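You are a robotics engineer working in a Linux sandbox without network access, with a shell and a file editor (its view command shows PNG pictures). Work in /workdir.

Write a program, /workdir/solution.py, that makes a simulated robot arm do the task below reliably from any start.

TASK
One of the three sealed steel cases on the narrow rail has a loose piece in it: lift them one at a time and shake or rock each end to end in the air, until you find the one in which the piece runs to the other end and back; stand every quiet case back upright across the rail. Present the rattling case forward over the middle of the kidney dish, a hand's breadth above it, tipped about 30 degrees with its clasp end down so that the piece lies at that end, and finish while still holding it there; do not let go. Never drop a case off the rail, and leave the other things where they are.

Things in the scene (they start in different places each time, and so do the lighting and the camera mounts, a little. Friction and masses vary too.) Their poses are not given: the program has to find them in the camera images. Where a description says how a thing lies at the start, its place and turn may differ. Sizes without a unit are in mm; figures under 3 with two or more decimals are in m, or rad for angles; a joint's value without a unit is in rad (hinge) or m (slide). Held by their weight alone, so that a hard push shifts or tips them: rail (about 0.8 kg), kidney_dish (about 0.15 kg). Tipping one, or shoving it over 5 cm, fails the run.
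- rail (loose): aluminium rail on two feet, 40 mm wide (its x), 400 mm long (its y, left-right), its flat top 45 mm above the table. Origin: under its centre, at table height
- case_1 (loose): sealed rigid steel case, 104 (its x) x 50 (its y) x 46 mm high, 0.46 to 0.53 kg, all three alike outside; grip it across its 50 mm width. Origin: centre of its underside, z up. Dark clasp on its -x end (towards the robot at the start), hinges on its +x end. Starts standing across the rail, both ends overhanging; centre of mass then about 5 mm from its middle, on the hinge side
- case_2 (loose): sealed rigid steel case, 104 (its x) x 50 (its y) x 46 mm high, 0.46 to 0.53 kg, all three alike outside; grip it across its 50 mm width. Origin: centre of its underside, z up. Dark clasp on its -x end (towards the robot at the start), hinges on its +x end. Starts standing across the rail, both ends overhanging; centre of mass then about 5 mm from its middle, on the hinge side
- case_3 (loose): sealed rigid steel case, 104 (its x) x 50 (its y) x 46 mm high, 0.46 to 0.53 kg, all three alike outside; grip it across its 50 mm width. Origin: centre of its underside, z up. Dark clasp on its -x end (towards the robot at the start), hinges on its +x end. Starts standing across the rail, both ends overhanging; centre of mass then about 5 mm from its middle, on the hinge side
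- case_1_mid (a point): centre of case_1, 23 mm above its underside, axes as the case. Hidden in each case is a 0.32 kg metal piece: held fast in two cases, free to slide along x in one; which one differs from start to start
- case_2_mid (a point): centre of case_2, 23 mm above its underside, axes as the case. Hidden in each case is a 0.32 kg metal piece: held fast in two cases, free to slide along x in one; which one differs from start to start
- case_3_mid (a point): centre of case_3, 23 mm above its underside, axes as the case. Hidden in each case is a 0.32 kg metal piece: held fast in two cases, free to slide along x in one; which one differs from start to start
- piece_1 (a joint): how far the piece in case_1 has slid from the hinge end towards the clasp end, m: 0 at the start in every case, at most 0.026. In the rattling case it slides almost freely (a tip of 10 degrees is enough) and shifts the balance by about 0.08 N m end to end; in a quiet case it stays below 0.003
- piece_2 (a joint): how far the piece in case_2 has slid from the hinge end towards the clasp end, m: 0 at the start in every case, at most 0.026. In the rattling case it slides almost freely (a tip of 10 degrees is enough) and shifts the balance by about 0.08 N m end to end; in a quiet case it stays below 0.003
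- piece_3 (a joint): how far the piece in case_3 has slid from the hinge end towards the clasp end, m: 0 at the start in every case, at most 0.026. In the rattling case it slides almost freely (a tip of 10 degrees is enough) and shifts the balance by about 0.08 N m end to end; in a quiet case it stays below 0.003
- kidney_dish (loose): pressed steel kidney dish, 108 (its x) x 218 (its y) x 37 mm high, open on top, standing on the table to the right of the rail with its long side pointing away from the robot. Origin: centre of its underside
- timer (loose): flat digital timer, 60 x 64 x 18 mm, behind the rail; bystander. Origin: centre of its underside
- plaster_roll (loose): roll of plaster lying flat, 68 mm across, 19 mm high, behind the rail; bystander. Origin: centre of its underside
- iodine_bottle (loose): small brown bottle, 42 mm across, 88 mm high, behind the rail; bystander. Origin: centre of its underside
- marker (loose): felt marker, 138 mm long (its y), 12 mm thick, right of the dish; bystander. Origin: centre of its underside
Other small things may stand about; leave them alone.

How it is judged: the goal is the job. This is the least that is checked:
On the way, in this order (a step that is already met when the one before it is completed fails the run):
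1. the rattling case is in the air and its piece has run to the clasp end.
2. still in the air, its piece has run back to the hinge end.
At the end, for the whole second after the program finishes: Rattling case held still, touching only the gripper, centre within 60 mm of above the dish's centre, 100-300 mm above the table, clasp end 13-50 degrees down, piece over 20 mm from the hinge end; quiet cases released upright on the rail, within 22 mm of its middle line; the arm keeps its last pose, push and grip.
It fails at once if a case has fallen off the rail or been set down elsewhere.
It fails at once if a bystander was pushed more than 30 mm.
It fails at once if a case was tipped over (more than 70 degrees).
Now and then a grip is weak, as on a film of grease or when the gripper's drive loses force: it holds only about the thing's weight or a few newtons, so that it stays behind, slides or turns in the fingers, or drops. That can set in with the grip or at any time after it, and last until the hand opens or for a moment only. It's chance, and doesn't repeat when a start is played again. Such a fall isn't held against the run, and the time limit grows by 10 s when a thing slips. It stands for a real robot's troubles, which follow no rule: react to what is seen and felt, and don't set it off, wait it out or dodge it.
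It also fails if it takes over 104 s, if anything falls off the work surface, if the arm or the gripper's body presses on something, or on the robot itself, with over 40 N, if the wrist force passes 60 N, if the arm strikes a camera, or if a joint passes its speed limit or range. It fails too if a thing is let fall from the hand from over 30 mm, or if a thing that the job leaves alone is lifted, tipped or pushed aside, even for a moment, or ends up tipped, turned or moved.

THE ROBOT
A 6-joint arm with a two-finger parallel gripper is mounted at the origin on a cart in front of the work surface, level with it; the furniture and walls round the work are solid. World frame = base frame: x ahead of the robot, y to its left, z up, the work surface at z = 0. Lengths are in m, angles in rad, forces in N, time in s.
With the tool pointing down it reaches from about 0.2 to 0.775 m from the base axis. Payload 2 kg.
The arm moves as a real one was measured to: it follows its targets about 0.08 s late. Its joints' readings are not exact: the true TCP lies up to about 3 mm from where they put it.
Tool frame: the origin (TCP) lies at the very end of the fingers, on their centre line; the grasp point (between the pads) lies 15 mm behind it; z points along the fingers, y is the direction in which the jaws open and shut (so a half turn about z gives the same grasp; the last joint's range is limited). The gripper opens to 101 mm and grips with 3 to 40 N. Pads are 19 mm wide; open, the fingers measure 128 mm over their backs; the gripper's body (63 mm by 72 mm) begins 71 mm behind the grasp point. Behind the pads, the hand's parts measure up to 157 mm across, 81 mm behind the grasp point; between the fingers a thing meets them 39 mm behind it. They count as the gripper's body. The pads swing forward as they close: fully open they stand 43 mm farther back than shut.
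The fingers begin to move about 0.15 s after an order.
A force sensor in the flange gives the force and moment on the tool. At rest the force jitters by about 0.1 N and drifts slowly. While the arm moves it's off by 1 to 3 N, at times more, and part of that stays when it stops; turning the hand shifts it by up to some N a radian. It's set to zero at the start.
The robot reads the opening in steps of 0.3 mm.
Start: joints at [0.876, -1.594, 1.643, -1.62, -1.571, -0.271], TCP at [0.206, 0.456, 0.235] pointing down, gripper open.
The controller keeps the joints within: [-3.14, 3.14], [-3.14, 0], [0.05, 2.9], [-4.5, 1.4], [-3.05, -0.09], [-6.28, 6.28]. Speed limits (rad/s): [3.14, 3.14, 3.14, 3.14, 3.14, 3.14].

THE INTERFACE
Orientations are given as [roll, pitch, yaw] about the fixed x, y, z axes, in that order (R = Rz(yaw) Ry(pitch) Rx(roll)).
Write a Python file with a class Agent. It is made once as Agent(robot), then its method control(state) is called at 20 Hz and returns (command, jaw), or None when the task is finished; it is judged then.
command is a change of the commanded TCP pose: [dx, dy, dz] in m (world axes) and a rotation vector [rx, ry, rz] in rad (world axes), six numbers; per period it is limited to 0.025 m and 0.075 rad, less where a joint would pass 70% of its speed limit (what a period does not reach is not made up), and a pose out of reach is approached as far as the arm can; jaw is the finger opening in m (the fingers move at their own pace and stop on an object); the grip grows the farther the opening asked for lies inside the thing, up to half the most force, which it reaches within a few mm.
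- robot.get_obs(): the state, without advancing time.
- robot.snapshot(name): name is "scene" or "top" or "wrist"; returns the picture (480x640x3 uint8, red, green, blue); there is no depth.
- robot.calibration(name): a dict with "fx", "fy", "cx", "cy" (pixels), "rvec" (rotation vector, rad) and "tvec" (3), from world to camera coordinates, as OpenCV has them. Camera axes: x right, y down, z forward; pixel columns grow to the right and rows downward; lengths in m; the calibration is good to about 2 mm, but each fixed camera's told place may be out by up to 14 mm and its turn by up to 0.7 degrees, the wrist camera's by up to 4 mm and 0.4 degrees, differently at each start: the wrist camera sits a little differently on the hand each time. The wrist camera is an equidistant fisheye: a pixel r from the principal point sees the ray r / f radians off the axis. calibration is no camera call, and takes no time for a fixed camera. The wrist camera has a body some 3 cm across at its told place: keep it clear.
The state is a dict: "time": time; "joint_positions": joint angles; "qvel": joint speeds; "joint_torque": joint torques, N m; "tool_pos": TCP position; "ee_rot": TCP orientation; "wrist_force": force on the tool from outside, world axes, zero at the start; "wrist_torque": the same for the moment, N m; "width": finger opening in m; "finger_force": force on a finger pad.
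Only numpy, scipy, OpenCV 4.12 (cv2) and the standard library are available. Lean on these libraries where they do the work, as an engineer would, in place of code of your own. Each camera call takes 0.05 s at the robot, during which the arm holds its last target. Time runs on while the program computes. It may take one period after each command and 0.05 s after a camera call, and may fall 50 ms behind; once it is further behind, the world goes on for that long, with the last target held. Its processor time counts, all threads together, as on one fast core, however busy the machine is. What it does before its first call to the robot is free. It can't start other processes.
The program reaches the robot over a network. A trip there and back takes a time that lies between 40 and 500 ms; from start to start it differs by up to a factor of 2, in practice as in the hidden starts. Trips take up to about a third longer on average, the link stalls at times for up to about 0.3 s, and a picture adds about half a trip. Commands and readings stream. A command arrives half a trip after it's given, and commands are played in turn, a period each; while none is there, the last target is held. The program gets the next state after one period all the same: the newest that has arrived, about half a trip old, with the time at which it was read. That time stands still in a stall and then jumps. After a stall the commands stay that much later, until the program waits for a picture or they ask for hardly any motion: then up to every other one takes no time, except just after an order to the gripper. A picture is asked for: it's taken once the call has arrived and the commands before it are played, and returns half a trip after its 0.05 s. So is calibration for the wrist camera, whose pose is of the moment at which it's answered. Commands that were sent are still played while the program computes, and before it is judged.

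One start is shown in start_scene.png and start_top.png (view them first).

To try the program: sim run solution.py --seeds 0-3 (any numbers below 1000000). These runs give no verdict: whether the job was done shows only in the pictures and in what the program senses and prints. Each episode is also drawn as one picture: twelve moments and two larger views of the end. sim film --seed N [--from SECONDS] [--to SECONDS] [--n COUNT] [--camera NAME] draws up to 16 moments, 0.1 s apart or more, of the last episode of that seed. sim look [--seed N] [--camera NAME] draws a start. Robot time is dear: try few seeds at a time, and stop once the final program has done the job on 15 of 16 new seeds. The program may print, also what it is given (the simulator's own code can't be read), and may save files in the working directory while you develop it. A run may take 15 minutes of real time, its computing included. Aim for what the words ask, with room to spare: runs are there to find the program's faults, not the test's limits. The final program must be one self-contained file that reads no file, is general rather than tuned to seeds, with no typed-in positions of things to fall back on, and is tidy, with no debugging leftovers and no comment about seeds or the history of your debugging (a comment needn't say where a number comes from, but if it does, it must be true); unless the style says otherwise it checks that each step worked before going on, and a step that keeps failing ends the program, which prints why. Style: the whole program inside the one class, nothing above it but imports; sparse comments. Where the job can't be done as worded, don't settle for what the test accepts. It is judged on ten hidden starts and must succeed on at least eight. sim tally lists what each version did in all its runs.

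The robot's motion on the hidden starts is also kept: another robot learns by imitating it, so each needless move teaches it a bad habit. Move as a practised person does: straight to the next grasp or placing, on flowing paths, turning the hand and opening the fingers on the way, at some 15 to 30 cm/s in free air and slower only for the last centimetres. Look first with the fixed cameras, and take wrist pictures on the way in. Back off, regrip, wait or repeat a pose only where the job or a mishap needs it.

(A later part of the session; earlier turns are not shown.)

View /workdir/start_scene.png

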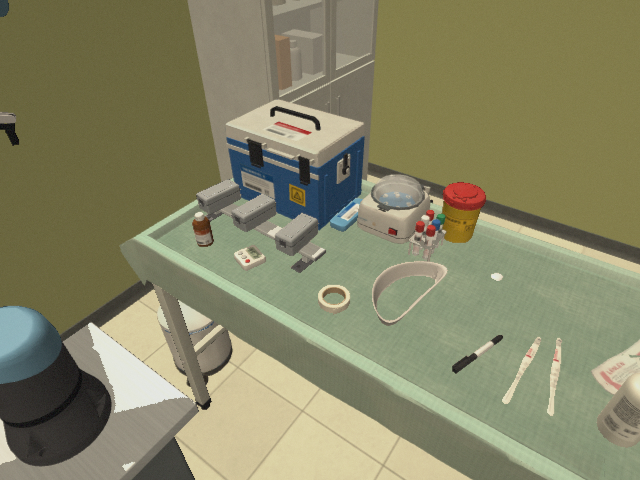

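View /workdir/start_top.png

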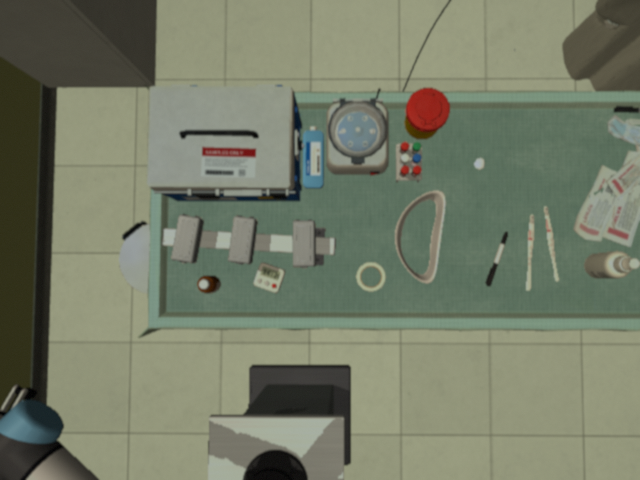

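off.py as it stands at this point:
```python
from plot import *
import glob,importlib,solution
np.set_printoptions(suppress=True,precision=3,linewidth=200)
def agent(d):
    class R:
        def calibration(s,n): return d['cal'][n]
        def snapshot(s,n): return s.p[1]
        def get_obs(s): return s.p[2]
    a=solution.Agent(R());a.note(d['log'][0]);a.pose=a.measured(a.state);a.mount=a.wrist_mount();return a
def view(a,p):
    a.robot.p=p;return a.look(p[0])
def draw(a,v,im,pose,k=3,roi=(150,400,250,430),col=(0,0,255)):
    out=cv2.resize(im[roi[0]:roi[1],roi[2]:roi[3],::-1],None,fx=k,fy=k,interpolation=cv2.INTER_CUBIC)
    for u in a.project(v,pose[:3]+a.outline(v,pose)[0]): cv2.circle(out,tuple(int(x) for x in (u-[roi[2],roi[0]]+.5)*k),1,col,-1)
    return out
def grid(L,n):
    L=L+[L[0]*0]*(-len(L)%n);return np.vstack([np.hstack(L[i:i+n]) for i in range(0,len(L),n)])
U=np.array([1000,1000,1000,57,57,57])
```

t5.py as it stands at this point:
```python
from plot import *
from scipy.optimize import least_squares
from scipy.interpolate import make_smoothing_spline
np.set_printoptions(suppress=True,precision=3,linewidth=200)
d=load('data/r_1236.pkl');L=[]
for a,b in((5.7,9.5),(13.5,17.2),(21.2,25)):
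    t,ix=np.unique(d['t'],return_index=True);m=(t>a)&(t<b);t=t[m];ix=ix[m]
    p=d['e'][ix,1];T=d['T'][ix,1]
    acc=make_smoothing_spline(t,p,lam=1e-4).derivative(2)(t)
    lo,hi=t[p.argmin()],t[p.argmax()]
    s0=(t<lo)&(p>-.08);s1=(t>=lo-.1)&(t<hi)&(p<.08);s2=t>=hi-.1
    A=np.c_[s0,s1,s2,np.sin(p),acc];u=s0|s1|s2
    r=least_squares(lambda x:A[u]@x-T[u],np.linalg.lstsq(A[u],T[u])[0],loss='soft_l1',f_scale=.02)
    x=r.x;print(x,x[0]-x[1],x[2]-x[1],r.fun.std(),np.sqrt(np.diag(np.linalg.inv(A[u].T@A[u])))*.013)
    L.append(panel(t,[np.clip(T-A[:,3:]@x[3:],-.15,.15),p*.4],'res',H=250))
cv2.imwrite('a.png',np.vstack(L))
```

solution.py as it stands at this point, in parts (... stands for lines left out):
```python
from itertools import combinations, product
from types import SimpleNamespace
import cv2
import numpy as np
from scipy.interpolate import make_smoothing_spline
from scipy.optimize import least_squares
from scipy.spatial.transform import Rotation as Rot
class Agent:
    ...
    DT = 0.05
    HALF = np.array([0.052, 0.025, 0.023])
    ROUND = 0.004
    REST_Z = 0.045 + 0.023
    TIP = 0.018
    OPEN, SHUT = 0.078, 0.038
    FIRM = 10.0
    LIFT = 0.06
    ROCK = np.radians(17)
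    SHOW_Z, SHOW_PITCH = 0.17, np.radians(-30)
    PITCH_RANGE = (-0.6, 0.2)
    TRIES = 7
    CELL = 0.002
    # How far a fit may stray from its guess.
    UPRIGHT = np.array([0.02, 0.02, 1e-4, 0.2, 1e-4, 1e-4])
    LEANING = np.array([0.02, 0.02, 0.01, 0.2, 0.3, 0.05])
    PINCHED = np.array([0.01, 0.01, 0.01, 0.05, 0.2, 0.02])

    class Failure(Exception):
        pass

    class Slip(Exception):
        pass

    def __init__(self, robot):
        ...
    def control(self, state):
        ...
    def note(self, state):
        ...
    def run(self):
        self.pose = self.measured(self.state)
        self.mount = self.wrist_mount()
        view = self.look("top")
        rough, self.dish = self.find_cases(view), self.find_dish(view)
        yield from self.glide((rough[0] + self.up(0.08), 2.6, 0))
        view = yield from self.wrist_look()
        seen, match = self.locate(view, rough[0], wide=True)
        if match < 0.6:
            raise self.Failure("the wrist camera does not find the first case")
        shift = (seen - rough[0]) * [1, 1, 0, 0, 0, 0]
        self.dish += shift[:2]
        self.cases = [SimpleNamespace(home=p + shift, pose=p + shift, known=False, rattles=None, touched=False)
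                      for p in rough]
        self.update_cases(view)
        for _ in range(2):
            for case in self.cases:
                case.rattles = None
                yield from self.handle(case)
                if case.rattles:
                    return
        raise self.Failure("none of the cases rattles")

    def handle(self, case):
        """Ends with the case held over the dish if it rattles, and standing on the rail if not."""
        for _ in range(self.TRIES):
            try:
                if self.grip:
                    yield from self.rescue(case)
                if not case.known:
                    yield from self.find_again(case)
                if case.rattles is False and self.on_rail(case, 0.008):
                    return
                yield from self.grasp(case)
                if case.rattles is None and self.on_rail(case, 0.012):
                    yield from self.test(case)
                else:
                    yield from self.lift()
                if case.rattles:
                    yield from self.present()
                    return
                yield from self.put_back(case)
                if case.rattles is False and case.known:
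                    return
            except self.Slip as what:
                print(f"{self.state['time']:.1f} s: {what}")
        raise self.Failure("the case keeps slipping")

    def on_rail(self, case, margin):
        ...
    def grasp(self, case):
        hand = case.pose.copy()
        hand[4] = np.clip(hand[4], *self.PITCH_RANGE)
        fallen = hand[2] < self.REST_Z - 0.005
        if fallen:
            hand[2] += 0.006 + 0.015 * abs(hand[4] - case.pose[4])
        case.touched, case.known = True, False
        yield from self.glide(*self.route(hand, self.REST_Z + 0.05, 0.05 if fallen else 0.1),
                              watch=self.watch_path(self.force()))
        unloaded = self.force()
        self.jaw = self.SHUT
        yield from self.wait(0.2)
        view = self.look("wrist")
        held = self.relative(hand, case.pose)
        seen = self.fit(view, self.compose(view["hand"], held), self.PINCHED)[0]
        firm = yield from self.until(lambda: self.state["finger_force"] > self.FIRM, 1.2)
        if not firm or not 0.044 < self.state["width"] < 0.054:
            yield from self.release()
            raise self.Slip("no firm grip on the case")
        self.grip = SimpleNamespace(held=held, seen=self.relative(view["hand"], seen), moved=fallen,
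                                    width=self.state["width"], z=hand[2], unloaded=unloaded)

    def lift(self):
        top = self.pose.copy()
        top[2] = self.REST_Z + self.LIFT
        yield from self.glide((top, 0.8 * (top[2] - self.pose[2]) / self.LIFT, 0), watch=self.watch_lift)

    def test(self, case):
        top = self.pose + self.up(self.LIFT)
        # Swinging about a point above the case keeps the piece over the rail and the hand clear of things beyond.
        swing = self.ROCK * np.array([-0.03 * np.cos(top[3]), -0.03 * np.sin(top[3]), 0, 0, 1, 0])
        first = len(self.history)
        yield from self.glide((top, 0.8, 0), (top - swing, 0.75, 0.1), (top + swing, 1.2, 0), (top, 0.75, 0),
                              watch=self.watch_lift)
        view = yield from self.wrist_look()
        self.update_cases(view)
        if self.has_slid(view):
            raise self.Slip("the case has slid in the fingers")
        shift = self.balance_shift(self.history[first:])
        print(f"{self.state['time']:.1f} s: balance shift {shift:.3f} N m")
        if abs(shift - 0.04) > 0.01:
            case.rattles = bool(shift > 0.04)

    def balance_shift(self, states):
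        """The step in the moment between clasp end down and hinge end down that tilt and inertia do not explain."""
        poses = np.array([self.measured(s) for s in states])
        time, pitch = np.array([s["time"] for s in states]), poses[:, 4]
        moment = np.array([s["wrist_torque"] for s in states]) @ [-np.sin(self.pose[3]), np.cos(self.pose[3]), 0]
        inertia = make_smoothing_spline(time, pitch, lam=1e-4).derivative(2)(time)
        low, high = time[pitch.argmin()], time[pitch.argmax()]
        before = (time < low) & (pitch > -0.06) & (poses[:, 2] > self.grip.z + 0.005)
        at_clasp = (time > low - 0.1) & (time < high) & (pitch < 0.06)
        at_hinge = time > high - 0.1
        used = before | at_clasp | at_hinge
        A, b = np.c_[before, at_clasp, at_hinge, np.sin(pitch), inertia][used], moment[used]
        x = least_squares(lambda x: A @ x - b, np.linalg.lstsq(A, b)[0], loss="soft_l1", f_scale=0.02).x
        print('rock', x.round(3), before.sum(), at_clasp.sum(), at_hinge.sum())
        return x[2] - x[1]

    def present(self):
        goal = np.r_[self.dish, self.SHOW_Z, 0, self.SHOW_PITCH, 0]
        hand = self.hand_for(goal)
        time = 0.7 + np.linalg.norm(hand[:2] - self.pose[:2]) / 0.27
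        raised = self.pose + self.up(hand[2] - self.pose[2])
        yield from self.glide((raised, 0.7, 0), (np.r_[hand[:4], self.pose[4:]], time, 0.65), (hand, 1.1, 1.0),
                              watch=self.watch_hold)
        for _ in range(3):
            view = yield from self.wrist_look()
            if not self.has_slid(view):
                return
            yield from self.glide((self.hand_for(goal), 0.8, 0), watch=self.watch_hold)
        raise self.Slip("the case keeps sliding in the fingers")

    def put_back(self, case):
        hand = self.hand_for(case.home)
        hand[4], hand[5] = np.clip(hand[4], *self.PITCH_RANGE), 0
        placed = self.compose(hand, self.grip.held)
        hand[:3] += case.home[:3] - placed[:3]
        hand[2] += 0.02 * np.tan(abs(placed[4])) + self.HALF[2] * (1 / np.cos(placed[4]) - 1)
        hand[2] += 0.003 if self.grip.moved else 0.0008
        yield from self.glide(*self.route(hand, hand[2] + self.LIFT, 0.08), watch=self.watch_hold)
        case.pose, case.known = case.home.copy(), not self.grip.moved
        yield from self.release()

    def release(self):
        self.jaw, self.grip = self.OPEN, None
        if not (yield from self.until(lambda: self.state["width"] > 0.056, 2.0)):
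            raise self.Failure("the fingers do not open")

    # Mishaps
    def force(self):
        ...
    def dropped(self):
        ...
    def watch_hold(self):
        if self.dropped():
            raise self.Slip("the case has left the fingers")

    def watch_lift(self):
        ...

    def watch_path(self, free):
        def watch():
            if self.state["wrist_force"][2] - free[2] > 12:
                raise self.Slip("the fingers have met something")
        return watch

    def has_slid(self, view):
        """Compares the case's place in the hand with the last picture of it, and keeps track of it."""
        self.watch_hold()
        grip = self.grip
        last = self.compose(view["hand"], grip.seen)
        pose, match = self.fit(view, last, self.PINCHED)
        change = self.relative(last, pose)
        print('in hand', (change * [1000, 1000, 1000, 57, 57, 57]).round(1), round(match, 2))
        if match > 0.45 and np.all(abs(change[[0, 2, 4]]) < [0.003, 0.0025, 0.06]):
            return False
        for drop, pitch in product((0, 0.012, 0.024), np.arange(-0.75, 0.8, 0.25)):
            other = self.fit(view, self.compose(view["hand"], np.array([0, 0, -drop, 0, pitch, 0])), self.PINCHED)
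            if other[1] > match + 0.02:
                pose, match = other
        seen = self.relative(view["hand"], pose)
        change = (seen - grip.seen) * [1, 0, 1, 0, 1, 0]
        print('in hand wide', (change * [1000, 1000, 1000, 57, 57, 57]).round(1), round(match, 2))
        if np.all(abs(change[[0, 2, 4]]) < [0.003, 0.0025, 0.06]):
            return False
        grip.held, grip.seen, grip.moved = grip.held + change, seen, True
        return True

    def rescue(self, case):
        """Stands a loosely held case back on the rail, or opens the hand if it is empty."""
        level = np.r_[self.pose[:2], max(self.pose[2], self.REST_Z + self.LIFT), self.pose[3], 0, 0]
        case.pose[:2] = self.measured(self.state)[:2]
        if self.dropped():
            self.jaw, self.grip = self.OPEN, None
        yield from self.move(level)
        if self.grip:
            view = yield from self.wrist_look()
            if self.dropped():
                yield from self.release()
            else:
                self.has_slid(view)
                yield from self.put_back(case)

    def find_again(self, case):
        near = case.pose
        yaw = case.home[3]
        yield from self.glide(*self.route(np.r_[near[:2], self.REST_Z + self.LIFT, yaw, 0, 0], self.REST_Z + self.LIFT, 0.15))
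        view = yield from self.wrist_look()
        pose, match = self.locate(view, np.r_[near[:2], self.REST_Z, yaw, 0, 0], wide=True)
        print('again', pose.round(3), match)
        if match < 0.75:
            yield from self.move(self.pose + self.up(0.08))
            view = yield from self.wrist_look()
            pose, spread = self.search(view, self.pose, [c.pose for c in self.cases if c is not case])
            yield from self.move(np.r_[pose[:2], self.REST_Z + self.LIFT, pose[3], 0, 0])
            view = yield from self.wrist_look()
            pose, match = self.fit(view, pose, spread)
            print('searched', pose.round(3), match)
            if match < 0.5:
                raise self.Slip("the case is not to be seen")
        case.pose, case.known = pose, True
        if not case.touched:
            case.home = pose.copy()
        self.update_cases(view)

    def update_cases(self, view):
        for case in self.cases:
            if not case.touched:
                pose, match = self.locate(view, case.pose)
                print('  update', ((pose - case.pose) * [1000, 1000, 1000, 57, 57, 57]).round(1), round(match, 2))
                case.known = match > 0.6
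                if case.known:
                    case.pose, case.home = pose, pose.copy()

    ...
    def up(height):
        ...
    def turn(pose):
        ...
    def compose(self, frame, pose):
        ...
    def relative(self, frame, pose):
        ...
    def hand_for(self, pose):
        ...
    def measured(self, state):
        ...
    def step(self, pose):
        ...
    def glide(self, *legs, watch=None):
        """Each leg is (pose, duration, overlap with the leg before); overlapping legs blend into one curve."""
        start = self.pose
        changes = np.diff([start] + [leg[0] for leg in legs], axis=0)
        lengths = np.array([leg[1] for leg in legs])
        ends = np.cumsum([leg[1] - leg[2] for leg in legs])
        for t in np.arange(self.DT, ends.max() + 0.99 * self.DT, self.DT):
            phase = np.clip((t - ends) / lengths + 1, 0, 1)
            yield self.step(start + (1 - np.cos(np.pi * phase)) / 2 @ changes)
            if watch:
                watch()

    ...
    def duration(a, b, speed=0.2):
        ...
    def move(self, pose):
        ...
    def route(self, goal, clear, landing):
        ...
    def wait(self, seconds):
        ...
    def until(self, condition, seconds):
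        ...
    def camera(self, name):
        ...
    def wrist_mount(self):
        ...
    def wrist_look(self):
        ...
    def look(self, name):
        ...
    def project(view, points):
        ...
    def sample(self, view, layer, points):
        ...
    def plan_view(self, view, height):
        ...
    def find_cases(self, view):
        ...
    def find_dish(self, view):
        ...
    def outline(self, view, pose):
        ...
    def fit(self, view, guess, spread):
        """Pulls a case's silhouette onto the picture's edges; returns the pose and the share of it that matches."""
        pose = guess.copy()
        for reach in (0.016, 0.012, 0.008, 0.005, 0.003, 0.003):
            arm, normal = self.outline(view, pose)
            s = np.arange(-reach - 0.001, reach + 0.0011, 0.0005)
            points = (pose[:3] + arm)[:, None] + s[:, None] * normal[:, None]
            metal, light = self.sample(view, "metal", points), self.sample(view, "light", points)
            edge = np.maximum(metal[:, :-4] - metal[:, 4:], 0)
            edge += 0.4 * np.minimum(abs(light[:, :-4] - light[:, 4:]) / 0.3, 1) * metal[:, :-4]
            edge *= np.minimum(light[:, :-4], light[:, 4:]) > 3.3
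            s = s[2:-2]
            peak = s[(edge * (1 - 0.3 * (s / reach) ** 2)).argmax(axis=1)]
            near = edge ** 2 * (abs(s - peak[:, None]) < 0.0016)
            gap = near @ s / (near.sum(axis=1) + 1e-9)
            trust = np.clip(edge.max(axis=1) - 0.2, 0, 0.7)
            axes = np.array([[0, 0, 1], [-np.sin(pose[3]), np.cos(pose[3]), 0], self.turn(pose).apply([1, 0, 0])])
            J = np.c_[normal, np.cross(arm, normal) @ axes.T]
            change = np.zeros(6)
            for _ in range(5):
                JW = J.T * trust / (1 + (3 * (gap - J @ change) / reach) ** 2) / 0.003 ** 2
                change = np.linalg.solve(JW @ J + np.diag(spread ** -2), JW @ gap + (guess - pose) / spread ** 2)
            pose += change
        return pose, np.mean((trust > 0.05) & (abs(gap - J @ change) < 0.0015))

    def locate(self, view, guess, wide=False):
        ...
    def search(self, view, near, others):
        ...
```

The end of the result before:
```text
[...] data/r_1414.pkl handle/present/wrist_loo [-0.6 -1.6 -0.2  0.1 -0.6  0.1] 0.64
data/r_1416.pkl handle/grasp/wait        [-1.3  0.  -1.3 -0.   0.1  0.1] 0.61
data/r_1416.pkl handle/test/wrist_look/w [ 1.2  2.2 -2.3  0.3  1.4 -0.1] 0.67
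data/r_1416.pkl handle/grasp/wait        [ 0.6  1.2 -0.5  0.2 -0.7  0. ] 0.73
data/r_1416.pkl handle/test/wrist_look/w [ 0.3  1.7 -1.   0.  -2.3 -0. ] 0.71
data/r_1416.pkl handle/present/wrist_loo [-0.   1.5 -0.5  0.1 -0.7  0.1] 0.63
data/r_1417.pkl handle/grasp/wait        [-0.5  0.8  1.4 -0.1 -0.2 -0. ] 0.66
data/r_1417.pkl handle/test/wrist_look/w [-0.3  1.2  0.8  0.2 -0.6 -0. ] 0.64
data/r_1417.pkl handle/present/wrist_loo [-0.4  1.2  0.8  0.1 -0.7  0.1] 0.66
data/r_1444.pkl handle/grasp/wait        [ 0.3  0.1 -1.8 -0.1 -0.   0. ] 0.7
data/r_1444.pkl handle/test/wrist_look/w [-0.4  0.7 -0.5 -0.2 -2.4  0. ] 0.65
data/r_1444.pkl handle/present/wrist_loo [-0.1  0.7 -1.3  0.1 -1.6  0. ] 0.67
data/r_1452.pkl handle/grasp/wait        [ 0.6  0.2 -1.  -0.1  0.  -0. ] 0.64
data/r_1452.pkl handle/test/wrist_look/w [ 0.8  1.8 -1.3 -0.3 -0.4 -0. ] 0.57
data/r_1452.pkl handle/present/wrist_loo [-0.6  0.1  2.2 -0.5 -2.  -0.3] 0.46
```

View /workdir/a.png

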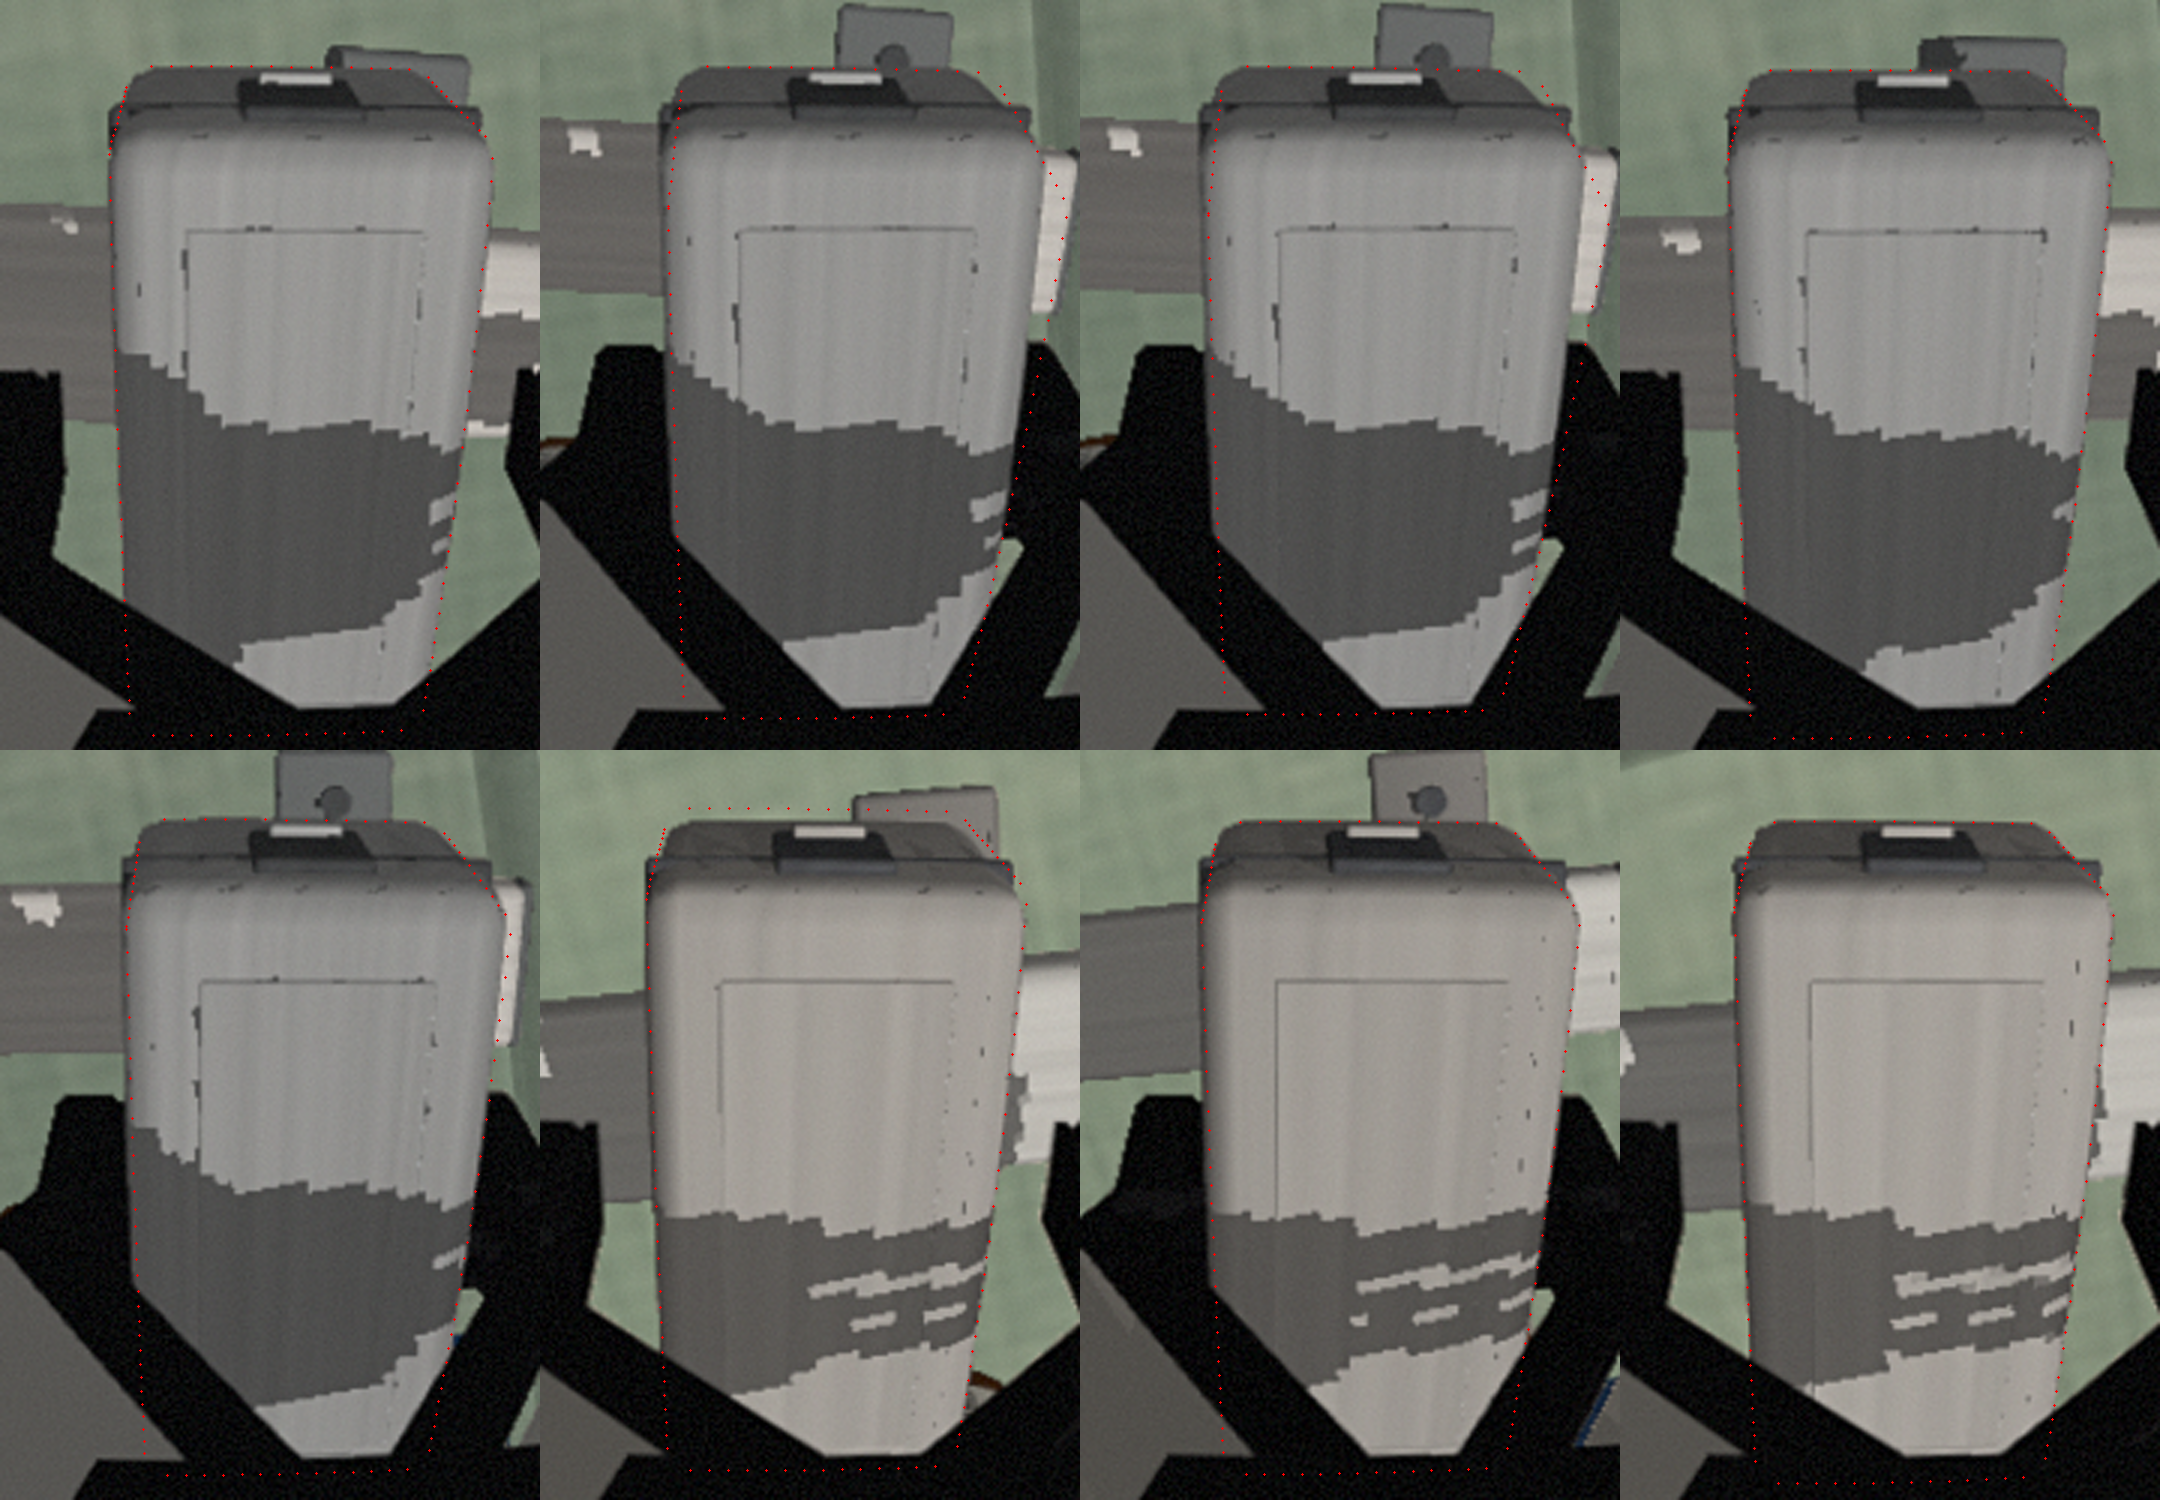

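```bash
cd /workdir; cat > t5.py <<'E'
from off import *
from scipy.optimize import least_squares
from scipy.interpolate import make_smoothing_spline
import itertools
L=[]
for f in sorted(glob.glob('data/r_*')):
  d=load(f)
  for k,g in itertools.groupby(range(len(d['t'])),lambda i:'handle/test' in d['log'][i]['tag']):
    g=np.array(list(g))
    if not k or len(g)<60: continue
    g=np.r_[g,g[-1]+1] if g[-1]+1<len(d['t']) else g
    t,ix=np.unique(d['t'][g],return_index=True);ix=g[ix]
    p=d['e'][ix,1];T=d['T'][ix,1];z=d['p'][ix,2]
    acc=make_smoothing_spline(t,p,lam=1e-4).derivative(2)(t)
    lo,hi=t[p.argmin()],t[p.argmax()]
    s0=(t<lo)&(p>-.06)&(z>.073);s1=(t>=lo-.1)&(t<hi)&(p<.06);s2=t>=hi-.1;u=s0|s1|s2
    def ft(A):
        r=least_squares(lambda x:A[u]@x-T[u],np.linalg.lstsq(A[u],T[u])[0],loss='soft_l1',f_scale=.02);return r.x,r.fun.std(),np.linalg.inv(A[u].T@A[u])
    A=np.c_[s0,s1,s2,np.sin(p),acc];x,s,C=ft(A)
    x2,s2_,C2=ft(np.c_[np.ones(len(t)),s1,np.sin(p),acc])
    print(f,round(t[0],1),'out %.3f back %.3f tied %.3f'%(x[0]-x[1],x[2]-x[1],-x2[1]),'sd %.3f'%s,'se',np.sqrt([C[2,2]+C[1,1]-2*C[1,2],C2[1,1]])*s,x[3:],x2[2:])
    if len(L)<8:L.append(panel(t,[np.clip(T-A[:,3:]@x[3:]-x[0],-.15,.15),p*.5],f,H=250,W=900))
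cv2.imwrite('a.png',grid(L,2))
E
python3 t5.py
```

View /workdir/a.png

```text
data/r_1411.pkl 5.1 out 0.019 back 0.050 tied 0.019 sd 0.014 se [0.01  0.006] [-3.419  0.02 ] [-3.311  0.027]
data/r_1411.pkl 14.1 out 0.016 back 0.052 tied 0.012 sd 0.011 se [0.01  0.006] [-3.454  0.014] [-3.322  0.02 ]
data/r_1414.pkl 5.5 out -0.011 back 0.012 tied -0.011 sd 0.013 se [0.01  0.006] [-3.397  0.016] [-3.315  0.021]
data/r_1414.pkl 13.2 out 0.083 back 0.117 tied 0.081 sd 0.012 se [0.009 0.006] [-3.404  0.015] [-3.284  0.022]
data/r_1416.pkl 5.2 out 0.006 back 0.010 tied 0.005 sd 0.011 se [0.008 0.005] [-3.324  0.015] [-3.306  0.015]
data/r_1416.pkl 12.8 out 0.086 back 0.093 tied 0.086 sd 0.014 se [0.01  0.006] [-3.259  0.016] [-3.235  0.017]
data/r_1417.pkl 5.3 out 0.072 back 0.085 tied 0.070 sd 0.025 se [0.021 0.012] [-3.244  0.017] [-3.196  0.02 ]
data/r_1444.pkl 5.4 out 0.101 back 0.129 tied 0.102 sd 0.016 se [0.013 0.008] [-3.416  0.008] [-3.322  0.014]
data/r_1452.pkl 5.1 out 0.099 back 0.136 tied 0.099 sd 0.030 se [0.024 0.014] [-3.824  0.009] [-3.686  0.017]
```

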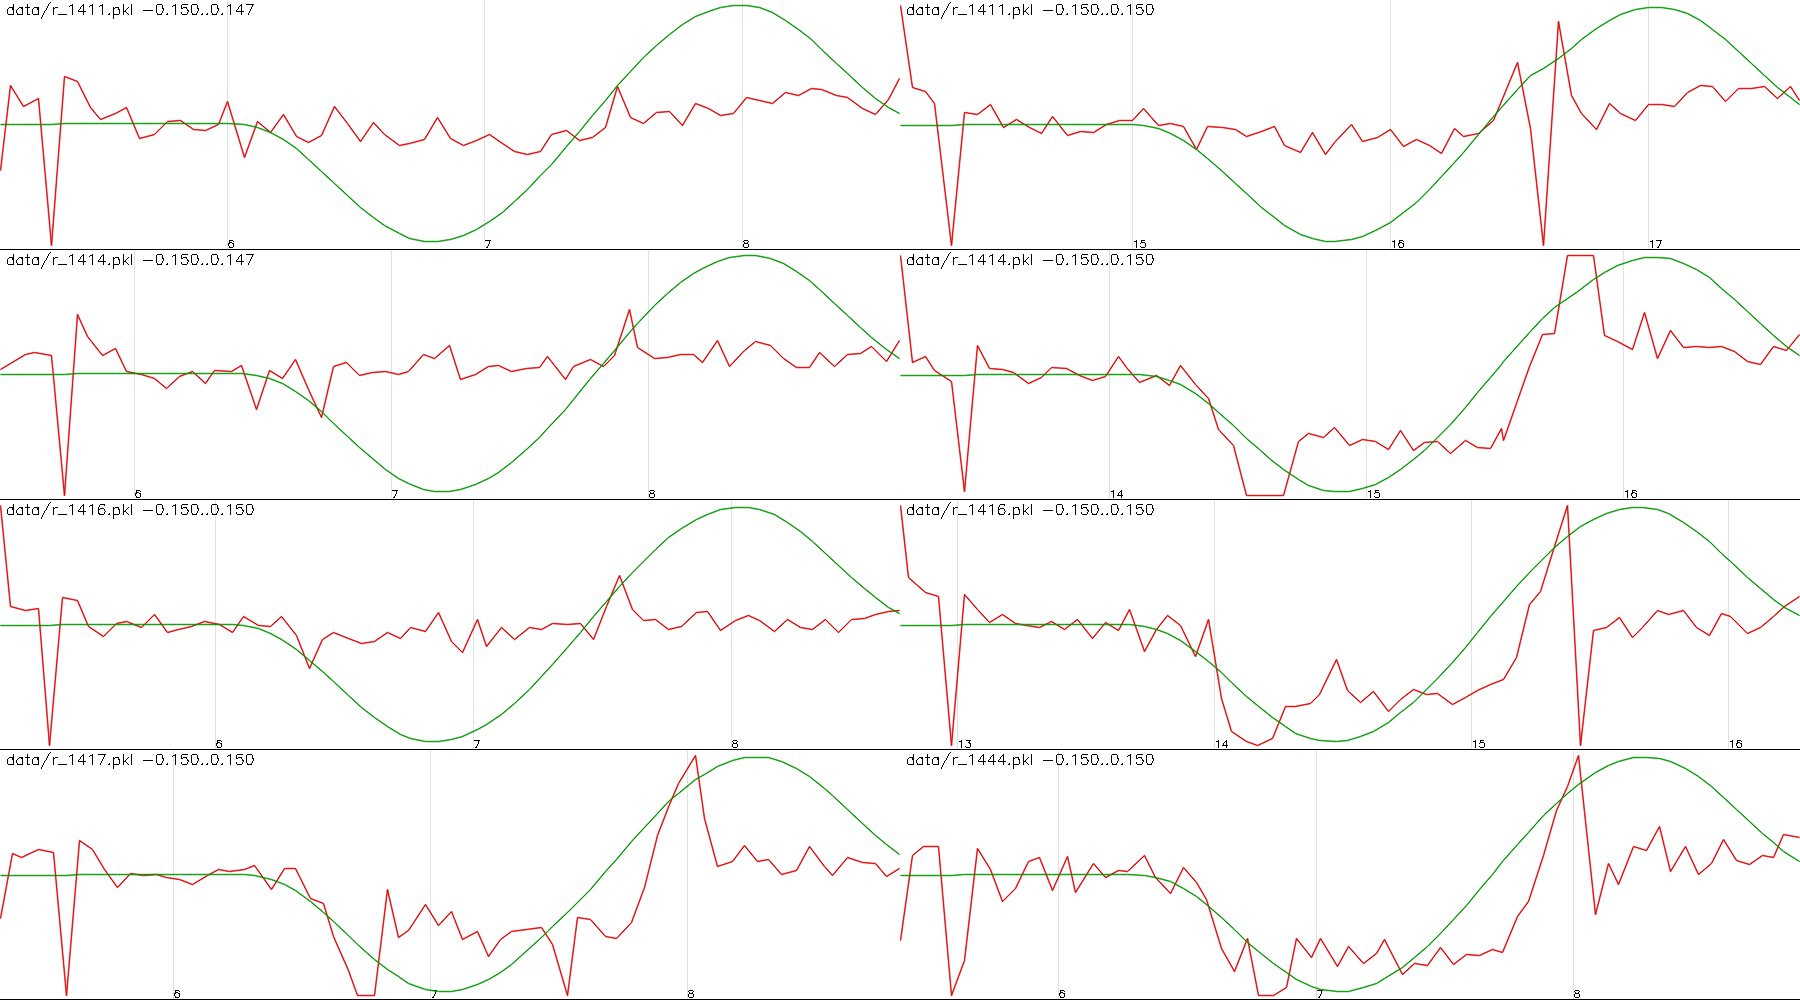

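```bash
cd /workdir; python3 - <<'E'
s=open('solution.py').read()
def rep(a,b):
    global s
    assert s.count(a)==1,(a,s.count(a)); s=s.replace(a,b)
def between(a,b,new):
    global s
    i=s.index(a);j=s.index(b,i);s=s[:i]+new+s[j:]
between("    def test(","    def present(",'''    def test(self, case):
        top = self.pose + self.up(self.LIFT)
        # Swinging about a point above the case keeps the piece over the rail and the hand clear of things beyond.
        swing = self.ROCK * np.array([-0.03 * np.cos(top[3]), -0.03 * np.sin(top[3]), 0, 0, 1, 0])
        legs = [(top, 0.8, 0)]
        for _ in range(2):
            overlap = 0.1 if legs else 0
            if case.tipped:
                legs += [(top + swing, 0.75, overlap), (top - swing, 1.2, 0)]
            else:
                legs += [(top - swing, 0.75, overlap)]
            first, case.tipped = len(self.history), True
            yield from self.glide(*legs, (top + swing, 1.2, 0), (top, 0.75, 0), watch=self.watch_lift)
            view = yield from self.wrist_look()
            self.update_cases(view)
            if self.has_slid(view):
                return
            shift = self.balance_shift(self.history[first:])
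            print(f"{self.state['time']:.1f} s: balance shift {shift:.3f} N m")
            if not 0.033 < shift < 0.053:
                case.rattles = bool(shift > 0.043)
                return
            legs = []

    def balance_shift(self, states):
        """How far the moment steps aside after the clasp end dips and back after the hinge end dips."""
        poses = np.array([self.measured(s) for s in states])
        time, pitch = np.array([s["time"] for s in states]), poses[:, 4]
        moment = np.array([s["wrist_torque"] for s in states]) @ [-np.sin(self.pose[3]), np.cos(self.pose[3]), 0]
        inertia = make_smoothing_spline(time, pitch, lam=1e-4).derivative(2)(time)
        low = pitch.argmin()
        high = low + pitch[low:].argmax()
        begin = pitch[:low].argmax() if pitch[:low].max() > 0.2 else np.argmax(poses[:, 2] > self.grip.z + 0.005)
        at_clasp = (time > time[low] - 0.1) & (time < time[high]) & (pitch < 0.06)
        at_hinge = (time >= time[begin]) & (time < time[low]) & (pitch > -0.06) | (time > time[high] - 0.1)
        used = at_clasp | at_hinge
        A, b = np.c_[at_hinge, np.ones_like(time), np.sin(pitch), inertia][used], moment[used]
        return least_squares(lambda x: A @ x - b, np.linalg.lstsq(A, b)[0], loss="soft_l1", f_scale=0.02).x[0]

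''')
rep("rattles=None, touched=False)\n                      for p in rough]","rattles=None,\n                                      touched=False, tipped=False) for p in rough]")
rep('''        start = self.pose
        changes''','''        if not legs:
            return
        start = self.pose
        changes''')
between("    def fit(","            s = s[2:-2]",'''    def fit(self, view, guess, spread, reaches=(0.016, 0.012, 0.008, 0.005, 0.003, 0.003)):
        """Pulls a case's silhouette onto the picture's edges; returns the pose and the share of it that matches."""
        pose = guess.copy()
        pinched = spread is self.PINCHED
        for reach in reaches:
            arm, normal = self.outline(view, pose)
            if pinched:
                # The finger links hide the lower part of the picture; the black pads lie behind the case.
                shown = self.project(view, pose[:3] + arm)[:, 1] < view["c"][1] + 0.2 * view["f"][1]
                if shown.sum() < 10:
                    return pose, 0.0
                arm, normal = arm[shown], normal[shown]
            s = np.arange(-reach - 0.001, reach + 0.0011, 0.0005)
            points = (pose[:3] + arm)[:, None] + s[:, None] * normal[:, None]
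            metal, light = self.sample(view, "metal", points), self.sample(view, "light", points)
            black = light < 3.3
            edge = np.maximum(metal[:, :-4] - metal[:, 4:], 0)
            edge += (0.7 if pinched else 0.4) * np.minimum(abs(light[:, :-4] - light[:, 4:]) / 0.3, 1) * metal[:, :-4]
            edge = np.where(black[:, 4:], float(pinched), edge) * ~black[:, :-4]
''')
open('solution.py','w').write(s)
E
cat > t6.py <<'E'
from off import *
L=[]
for f in sorted(glob.glob('data/r_*')):
    d=load(f);a=agent(d)
    for p in d['pics'][2:]:
        tag=d['log'][p[3]-1]['tag']
        if 'find_again' in tag: continue
        v=view(a,p);pose,m=a.fit(v,v['hand'],a.PINCHED,(.005,.004,.003,.002,.002));p2,m2=a.fit(v,v['hand'],a.PINCHED)
        print(f,tag[:24].ljust(24),(a.relative(v['hand'],pose)*U).round(1),round(m,2),(a.relative(v['hand'],p2)*U).round(1),round(m2,2))
E
python3 t6.py
```

```text
data/r_1411.pkl handle/grasp/wait        [-0.7  0.5  1.2 -0.  -2.5  0. ] 1.0 [-1.   0.5  1.3  0.  -2.9 -0. ] 0.92
data/r_1411.pkl handle/test/wrist_look/w [-0.3  2.   1.5 -0.2 -0.7 -0.1] 0.96 [-0.5  2.   2.5 -0.4 -0.5 -0.1] 0.82
data/r_1411.pkl handle/rescue/wrist_look [-0.3  2.   1.7 -0.2 -0.7 -0. ] 0.94 [-0.4  2.   2.5 -0.4 -0.5 -0.1] 0.83
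data/r_1411.pkl handle/grasp/wait        [-0.2  0.5  1.   0.1 -1.8 -0. ] 0.99 [-0.3  0.5  1.2  0.1 -2.  -0. ] 0.93
data/r_1411.pkl handle/test/wrist_look/w [-0.6  2.   2.6 -0.2 -2.1 -0.1] 0.99 [-0.8  2.   3.  -0.4 -2.6 -0.1] 0.89
data/r_1414.pkl handle/grasp/wait        [-0.3  0.6  0.4 -0.1  1.2 -0. ] 0.93 [-0.4  0.8  1.1 -0.1  1.2  0. ] 0.92
data/r_1414.pkl handle/test/wrist_look/w [-0.8 -1.8  1.4  0.2 -0.7  0.1] 0.92 [-0.9 -1.9  1.6  0.2 -1.2  0.1] 0.91
data/r_1414.pkl handle/grasp/wait        [-0.6  2.7  0.6  0.2 -0.7 -0. ] 1.0 [-0.7  2.7  0.7  0.3 -1.1 -0.1] 1.0
data/r_1414.pkl handle/test/wrist_look/w [-0.9 -1.9  1.5  0.1 -1.   0. ] 0.99 [-0.9 -1.8  1.5  0.2 -1.4  0. ] 0.99
data/r_1414.pkl handle/present/wrist_loo [-0.9 -1.9  1.1  0.  -1.3  0. ] 1.0 [-1.1 -2.   1.4  0.  -1.7  0. ] 0.92
data/r_1416.pkl handle/grasp/wait        [ 0.2  0.1 -0.5  0.1 -2.8  0. ] 1.0 [-0.1  0.2 -0.3  0.2 -3.7  0. ] 0.96
data/r_1416.pkl handle/test/wrist_look/w [ 0.1  1.6  0.7 -0.1 -2.1  0. ] 0.96 [-0.2  1.7  1.1 -0.2 -3.7 -0. ] 0.96
data/r_1416.pkl handle/grasp/wait        [ 0.6  1.3 -0.4  0.3 -0.9  0. ] 0.99 [ 0.5  1.4 -0.3  0.4 -1.5 -0. ] 0.95
data/r_1416.pkl handle/test/wrist_look/w [ 0.   1.6  0.7 -0.1 -2.5 -0. ] 1.0 [-0.   1.7  0.6 -0.  -2.7 -0. ] 1.0
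data/r_1416.pkl handle/present/wrist_loo [-0.3  1.4  0.6  0.1 -1.8  0.1] 0.96 [-0.5  1.4  1.   0.2 -2.6  0.1] 0.92
data/r_1417.pkl handle/grasp/wait        [-0.4  0.8  1.7 -0.  -0.3 -0. ] 0.99 [-0.9  1.   2.2 -0.1 -1.8  0.1] 0.91
data/r_1417.pkl handle/test/wrist_look/w [-0.5  1.   2.1 -0.  -0.9  0. ] 0.97 [-0.6  1.   2.2  0.  -1.1  0.1] 0.94
data/r_1417.pkl handle/present/wrist_loo [-0.7  1.   2.4  0.1 -1.6  0. ] 1.0 [-0.9  0.9  2.7  0.1 -2.2  0.1] 0.96
data/r_1444.pkl handle/grasp/wait        [ 0.1  0.  -1.2 -0.2 -0.6  0. ] 0.97 [-3.7  0.1 -2.1 -0.6  1.   0. ] 0.7
data/r_1444.pkl handle/test/wrist_look/w [-0.4  0.7 -0.5 -0.1 -2.5  0. ] 1.0 [-0.4  0.8 -0.8 -0.1 -3.   0. ] 0.99
data/r_1444.pkl handle/present/wrist_loo [-0.1  0.8 -1.3  0.2 -1.7  0.1] 1.0 [-0.1  0.8 -1.1  0.2 -2.   0.1] 0.95
data/r_1452.pkl handle/grasp/wait        [ 0.3  0.3 -0.6  0.  -1.5  0. ] 0.95 [ 0.1  0.4  0.1 -0.1 -2.4  0. ] 0.91
data/r_1452.pkl handle/test/wrist_look/w [ 0.4  1.9 -0.2 -0.3 -1.8 -0. ] 0.99 [ 0.2  1.9 -0.2 -0.2 -2.1  0. ] 0.97
data/r_1452.pkl handle/present/wrist_loo [ 0.4  2.  -0.4 -0.  -1.6 -0. ] 1.0 [ 0.1  2.1  0.3  0.  -2.5  0. ] 0.95
```

```bash
cd /workdir; cat > ed.py <<'E'
s=open('solution.py').read()
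def rep(a,b):
    global s
    assert s.count(a)==1,(a,s.count(a)); s=s.replace(a,b); open('solution.py','w').write(s)
def between(a,b,new):
    global s
    i=s.index(a);j=s.index(b,i);s=s[:i]+new+s[j:]; open('solution.py','w').write(s)
E
python3 - <<'E'
from ed import *
rep("    TRIES = 7\n","    TRIES = 8\n")
rep('''0.05, 0.2, 0.02])
''','''0.05, 0.2, 0.02])
    NEARBY = (0.005, 0.004, 0.003, 0.002, 0.002)
''')
rep("0.05 if fallen else 0.1)","0.05 if fallen else 0.15)")
rep("self.compose(view[\"hand\"], held), self.PINCHED)[0]","self.compose(view[\"hand\"], held), self.PINCHED, self.NEARBY)[0]")
rep("moved=fallen,\n","moved=fallen, sag=0.0,\n")
between("        hand[2] += 0.003 if self.grip.moved","    def release(",'''        hand[2] += 0.008 if self.grip.moved else 0.001 + self.grip.sag
        yield from self.glide(*self.route(hand, hand[2] + self.LIFT - 0.01, 0.12), watch=self.watch_hold)
        if self.grip.moved:
            yield from self.feel_down(0.016)
        case.pose, case.known = case.home.copy(), not self.grip.moved
        yield from self.release()

    def feel_down(self, depth):
        """Lowers the case in an eased grip until the rail takes its weight."""
        yield from self.wait(0.3)
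        self.watch_hold()
        self.jaw = self.grip.width - 0.001
        hanging = min(self.force()[2], self.grip.unloaded[2] - 1)
        for _ in range(round(depth / 0.0005)):
            if self.state["wrist_force"][2] > hanging + 3:
                return
            yield self.step(self.pose - self.up(0.0005))

''')
between("    def has_slid(","    def update_cases(",'''    def has_slid(self, view):
        """Compares the case's place in the hand with the last one known, and keeps track of it."""
        self.watch_hold()
        grip, hand = self.grip, view["hand"]
        pose, match = self.fit(view, self.compose(hand, grip.seen), self.PINCHED, self.NEARBY)
        print('in hand', ((self.relative(hand, pose) - grip.seen) * [1000, 1000, 1000, 57, 57, 57]).round(1), round(match, 2))
        if match < 0.85:
            for drop, pitch in product((0, 0.012, 0.024), np.arange(-0.75, 0.8, 0.25)):
                guess = self.compose(hand, np.array([0, grip.seen[1], -drop, 0, pitch, 0]))
                other = self.fit(view, self.fit(view, guess, self.PINCHED)[0], self.PINCHED, self.NEARBY)
                if other[1] > match + 0.03:
                    pose, match = other
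        seen = self.relative(hand, pose)
        change = (seen - grip.seen) * [1, 0, 1, 0, 1, 0]
        if np.all(abs(change[[0, 2, 4]]) < [0.003, 0.003, 0.07]):
            grip.sag = max(0, -change[2])
            return False
        print('in hand wide', (change * [1000, 1000, 1000, 57, 57, 57]).round(1), round(match, 2))
        print(f"{self.state['time']:.1f} s: the case has slid in the fingers")
        grip.held, grip.seen, grip.moved = grip.held + change, seen, True
        return True

    def rescue(self, case):
        """Stands a loosely held case back on the rail, or opens the hand if it is empty."""
        case.pose[:2] = self.measured(self.state)[:2]
        if self.dropped():
            self.jaw = self.OPEN
        empty = self.dropped()
        if self.speed[2] > -0.02:
            for share in (0.7, 0.5, 0.3):
                yield self.step(self.pose + share * self.speed * self.DT)
        yield from self.move(np.r_[self.pose[:2], max(self.pose[2], self.REST_Z + self.LIFT), self.pose[3], 0, 0])
        if empty or (yield from self.until(self.dropped, 0.2)):
            yield from self.release()
        else:
            self.has_slid((yield from self.wrist_look()))
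            yield from self.put_back(case)

    def find_again(self, case):
        near, yaw, low = case.pose[:2], case.home[3], self.REST_Z + self.LIFT
        match = 0
        if np.linalg.norm(near - case.home[:2]) < 0.03:
            yield from self.glide(*self.route(np.r_[near, low, yaw, 0, 0], low, 0.2))
            view = yield from self.wrist_look()
            case.pose, match = self.locate(view, case.home, wide=True)
            print('again', case.pose.round(3), match)
        if match < 0.72:
            yield from self.glide(*self.route(np.r_[near, low + 0.08, yaw, 0, 0], low + 0.08, 0.2))
            view = yield from self.wrist_look()
            pose, spread = self.search(view, self.pose, [c.pose for c in self.cases if c is not case])
            yield from self.move(np.r_[pose[:2], low, pose[3], 0, 0])
            view = yield from self.wrist_look()
            case.pose, match = self.fit(view, pose, spread)
            print('searched', case.pose.round(3), match)
            if match < 0.5:
                case.pose = np.r_[near, case.home[2:]]
                raise self.Slip("the case is not to be seen")
        case.known = True
        if not case.touched:
            case.home = case.pose.copy()
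        self.update_cases(view)

''')
rep('''        if self.dropped():
            self.jaw = self.OPEN
        empty = self.dropped()
''','''        empty = self.dropped()
        if empty:
            self.jaw = self.OPEN
''')
rep("                print('  update', ((pose - case.pose) * [1000, 1000, 1000, 57, 57, 57]).round(1), round(match, 2))\n","")
E
rm data/r_*; cat solution.py devtail.py > dev.py; sim run dev.py --seeds 6-15 | grep -v drawn | cut -c1-260
```

```text
seed 6: ran (31.37 s, 0.21 s of it while the program computed)
  peaks (forces smoothed over 0.04 s; joint_speed as a share of its limit): {'wrist_N': 7.3, 'joint_speed': 0.53}
  printed:
    data/r_1647.pkl
    5.5 s: the case does not come along
    in hand [-0.6  1.3  1.   0.1 -2.5 -0. ] 0.97
    in hand [-0.5  0.1  0.9  0.1 -2.  -0. ] 0.97
    14.4 s: balance shift 0.023 N m
    18.2 s: the case does not come along
    in hand [-0.1 -1.9  0.1  0.  -0.8  0. ] 1.0
    in hand [-0.2 -0.1  0.5  0.1 -0.6 -0. ] 1.0
    27.3 s: balance shift 0.116 N m
    in hand [-0.4 -0.2  1.2 -0.  -1.3  0. ] 0.97
seed 7: ran (20.63 s, 0.21 s of it while the program computed)
  peaks (forces smoothed over 0.04 s; joint_speed as a share of its limit): {'wrist_N': 7.54, 'joint_speed': 0.56}
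  printed:
    data/r_1648.pkl
    in hand [-0.5 -0.3  1.   0.  -1.6  0. ] 0.97
    9.0 s: balance shift 0.001 N m
    in hand [-0.3 -2.5 -1.2 -0.3 -1.   0. ] 1.0
    16.5 s: balance shift 0.077 N m
    in hand [-0.1 -2.7 -1.7 -0.2  0.2 -0.1] 1.0
seed 8: ran (37.23 s, 0.13 s of it while the program computed)
  peaks (forces smoothed over 0.04 s; joint_speed as a share of its limit): {'wrist_N': 7.46, 'joint_speed': 0.58}
  printed:
    data/r_1651.pkl
    in hand [-1.1 -0.4  1.6  0.1 -3.6  0. ] 1.0
    9.0 s: balance shift 0.003 N m
    in hand [-0.4 -2.  -5.  -0.1 -0.   0. ] 1.0
    in hand wide [-0.4 -0.  -5.  -0.  -0.   0. ] 1.0
    16.4 s: the case has slid in the fingers
    again [ 0.489 -0.003  0.068  0.047 -0.    -0.   ] 0.9655172413793104
    in hand [-0.1  0.1  0.6  0.1 -0.4  0. ] 1.0
    25.9 s: balance shift 0.003 N m
    in hand [-0.6 -2.4  1.4  0.3 -1.3  0. ] 0.96
    33.4 s: balance shift 0.082 N m
    in hand [-0.4 -2.2  0.4  0.1 -0.8  0.1] 1.0
seed 9: ran (23.27 s, 0.13 s of it while the program computed)
  peaks (forces smoothed over 0.04 s; joint_speed as a share of its limit): {'wrist_N': 25.63, 'joint_speed': 0.59}
  printed:
    data/r_1649.pkl
    in hand [-0.6  2.5 -3.4 -0.1  0.2  0. ] 0.97
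    in hand wide [-0.6  0.  -3.4 -0.   0.2  0. ] 0.97
    9.0 s: the case has slid in the fingers
    again [ 0.502  0.156  0.068  0.206 -0.    -0.   ] 0.9051724137931034
    in hand [ 0.1  2.6  1.3 -0.   1.  -0. ] 0.96
    18.7 s: balance shift 0.081 N m
    in hand [-0.2  2.4  0.8 -0.2  0.4 -0.1] 0.99
seed 10: ran (30.49 s, 0.17 s of it while the program computed)
  peaks (forces smoothed over 0.04 s; joint_speed as a share of its limit): {'wrist_N': 7.69, 'joint_speed': 0.55}
  printed:
    data/r_1691.pkl
    5.5 s: the case has left the fingers
    again [ 0.515  0.11   0.068 -0.058  0.    -0.   ] 0.8879310344827587
    in hand [-0.6 -2.   0.3 -0.1 -0.1  0.1] 0.99
    12.8 s: balance shift -0.022 N m
    in hand [-0.4 -2.5  0.4 -0.4 -0.5  0. ] 1.0
    19.9 s: balance shift -0.010 N m
    in hand [-0.2 -3.5 -0.2  0.  -1.3  0. ] 1.0
    27.0 s: balance shift 0.084 N m
    in hand [-0.3 -3.5  0.5  0.  -1.  -0. ] 0.99
seed 11: ran (24.15 s, 0.25 s of it while the program computed)
  peaks (forces smoothed over 0.04 s; joint_speed as a share of its limit): {'wrist_N': 6.95, 'joint_speed': 0.59}
  printed:
    data/r_1699.pkl
    5.5 s: the case does not come along
    again [ 0.494  0.013  0.068 -0.18   0.     0.   ] 0.8017241379310345
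    in hand [-0.6  2.5  0.7 -0.2 -2.4  0. ] 0.99
    13.1 s: balance shift -0.007 N m
    in hand [-0.2  2.4  0.2 -0.4 -1.2 -0. ] 1.0
    20.1 s: balance shift 0.069 N m
    in hand [-0.2  2.3  0.5 -0.3 -0.5 -0.2] 0.95
seed 12: ran (26.24 s, 0.14 s of it while the program computed)
  peaks (forces smoothed over 0.04 s; joint_speed as a share of its limit): {'wrist_N': 7.5, 'joint_speed': 0.5}
  printed:
    data/r_1717.pkl
    in hand [-1.  -0.1  2.1 -0.2 -3.1  0. ] 0.92
    8.6 s: balance shift -0.018 N m
    in hand [-0.4 -2.7  1.1 -0.3 -1.1 -0. ] 1.0
    15.6 s: balance shift -0.034 N m
    in hand [-0.7 -3.7  1.3 -0.1  0.5 -0. ] 0.93
    22.7 s: balance shift 0.054 N m
    in hand [-1.2 -3.4  1.7  0.3 -1.4  0.2] 0.99
seed 13: ran (13.22 s, 0.14 s of it while the program computed)
  peaks (forces smoothed over 0.04 s; joint_speed as a share of its limit): {'wrist_N': 7.69, 'joint_speed': 0.51}
  printed:
    data/r_1737.pkl
    in hand [-0.2  3.5  2.3 -0.4 -1.6 -0. ] 0.89
    8.7 s: balance shift 0.108 N m
    in hand [-0.4  3.4  2.3 -0.2 -1.2 -0.1] 0.96
seed 14: ran (19.92 s, 0.13 s of it while the program computed)
  peaks (forces smoothed over 0.04 s; joint_speed as a share of its limit): {'wrist_N': 7.51, 'joint_speed': 0.61}
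  printed:
    data/r_1745.pkl
    in hand [-0.3  1.2  1.2  0.1 -0.7  0. ] 1.0
    8.8 s: balance shift -0.004 N m
    in hand [-0.3 -0.4  0.8  0.  -0.6 -0. ] 0.99
    16.0 s: balance shift 0.079 N m
    in hand [-0.5 -0.6  1.2  0.1 -0.8  0. ] 0.94
seed 15: ran (25.67 s, 0.18 s of it while the program computed)
  peaks (forces smoothed over 0.04 s; joint_speed as a share of its limit): {'wrist_N': 7.48, 'joint_speed': 0.5}
  printed:
    data/r_1748.pkl
    in hand [-0.3 -3.5  1.9  0.  -1.3  0. ] 0.99
    9.2 s: balance shift -0.017 N m
    12.6 s: the case does not come along
    in hand [-0.7 -5.6  0.2  0.2 -2.   0.1] 1.0
    in hand [-0.6 -0.4  0.8  0.1 -2.   0. ] 0.99
    21.3 s: balance shift 0.080 N m
    in hand [-0.6 -0.4  1.8 -0.1 -0.2 -0.1] 0.99
10 run
```

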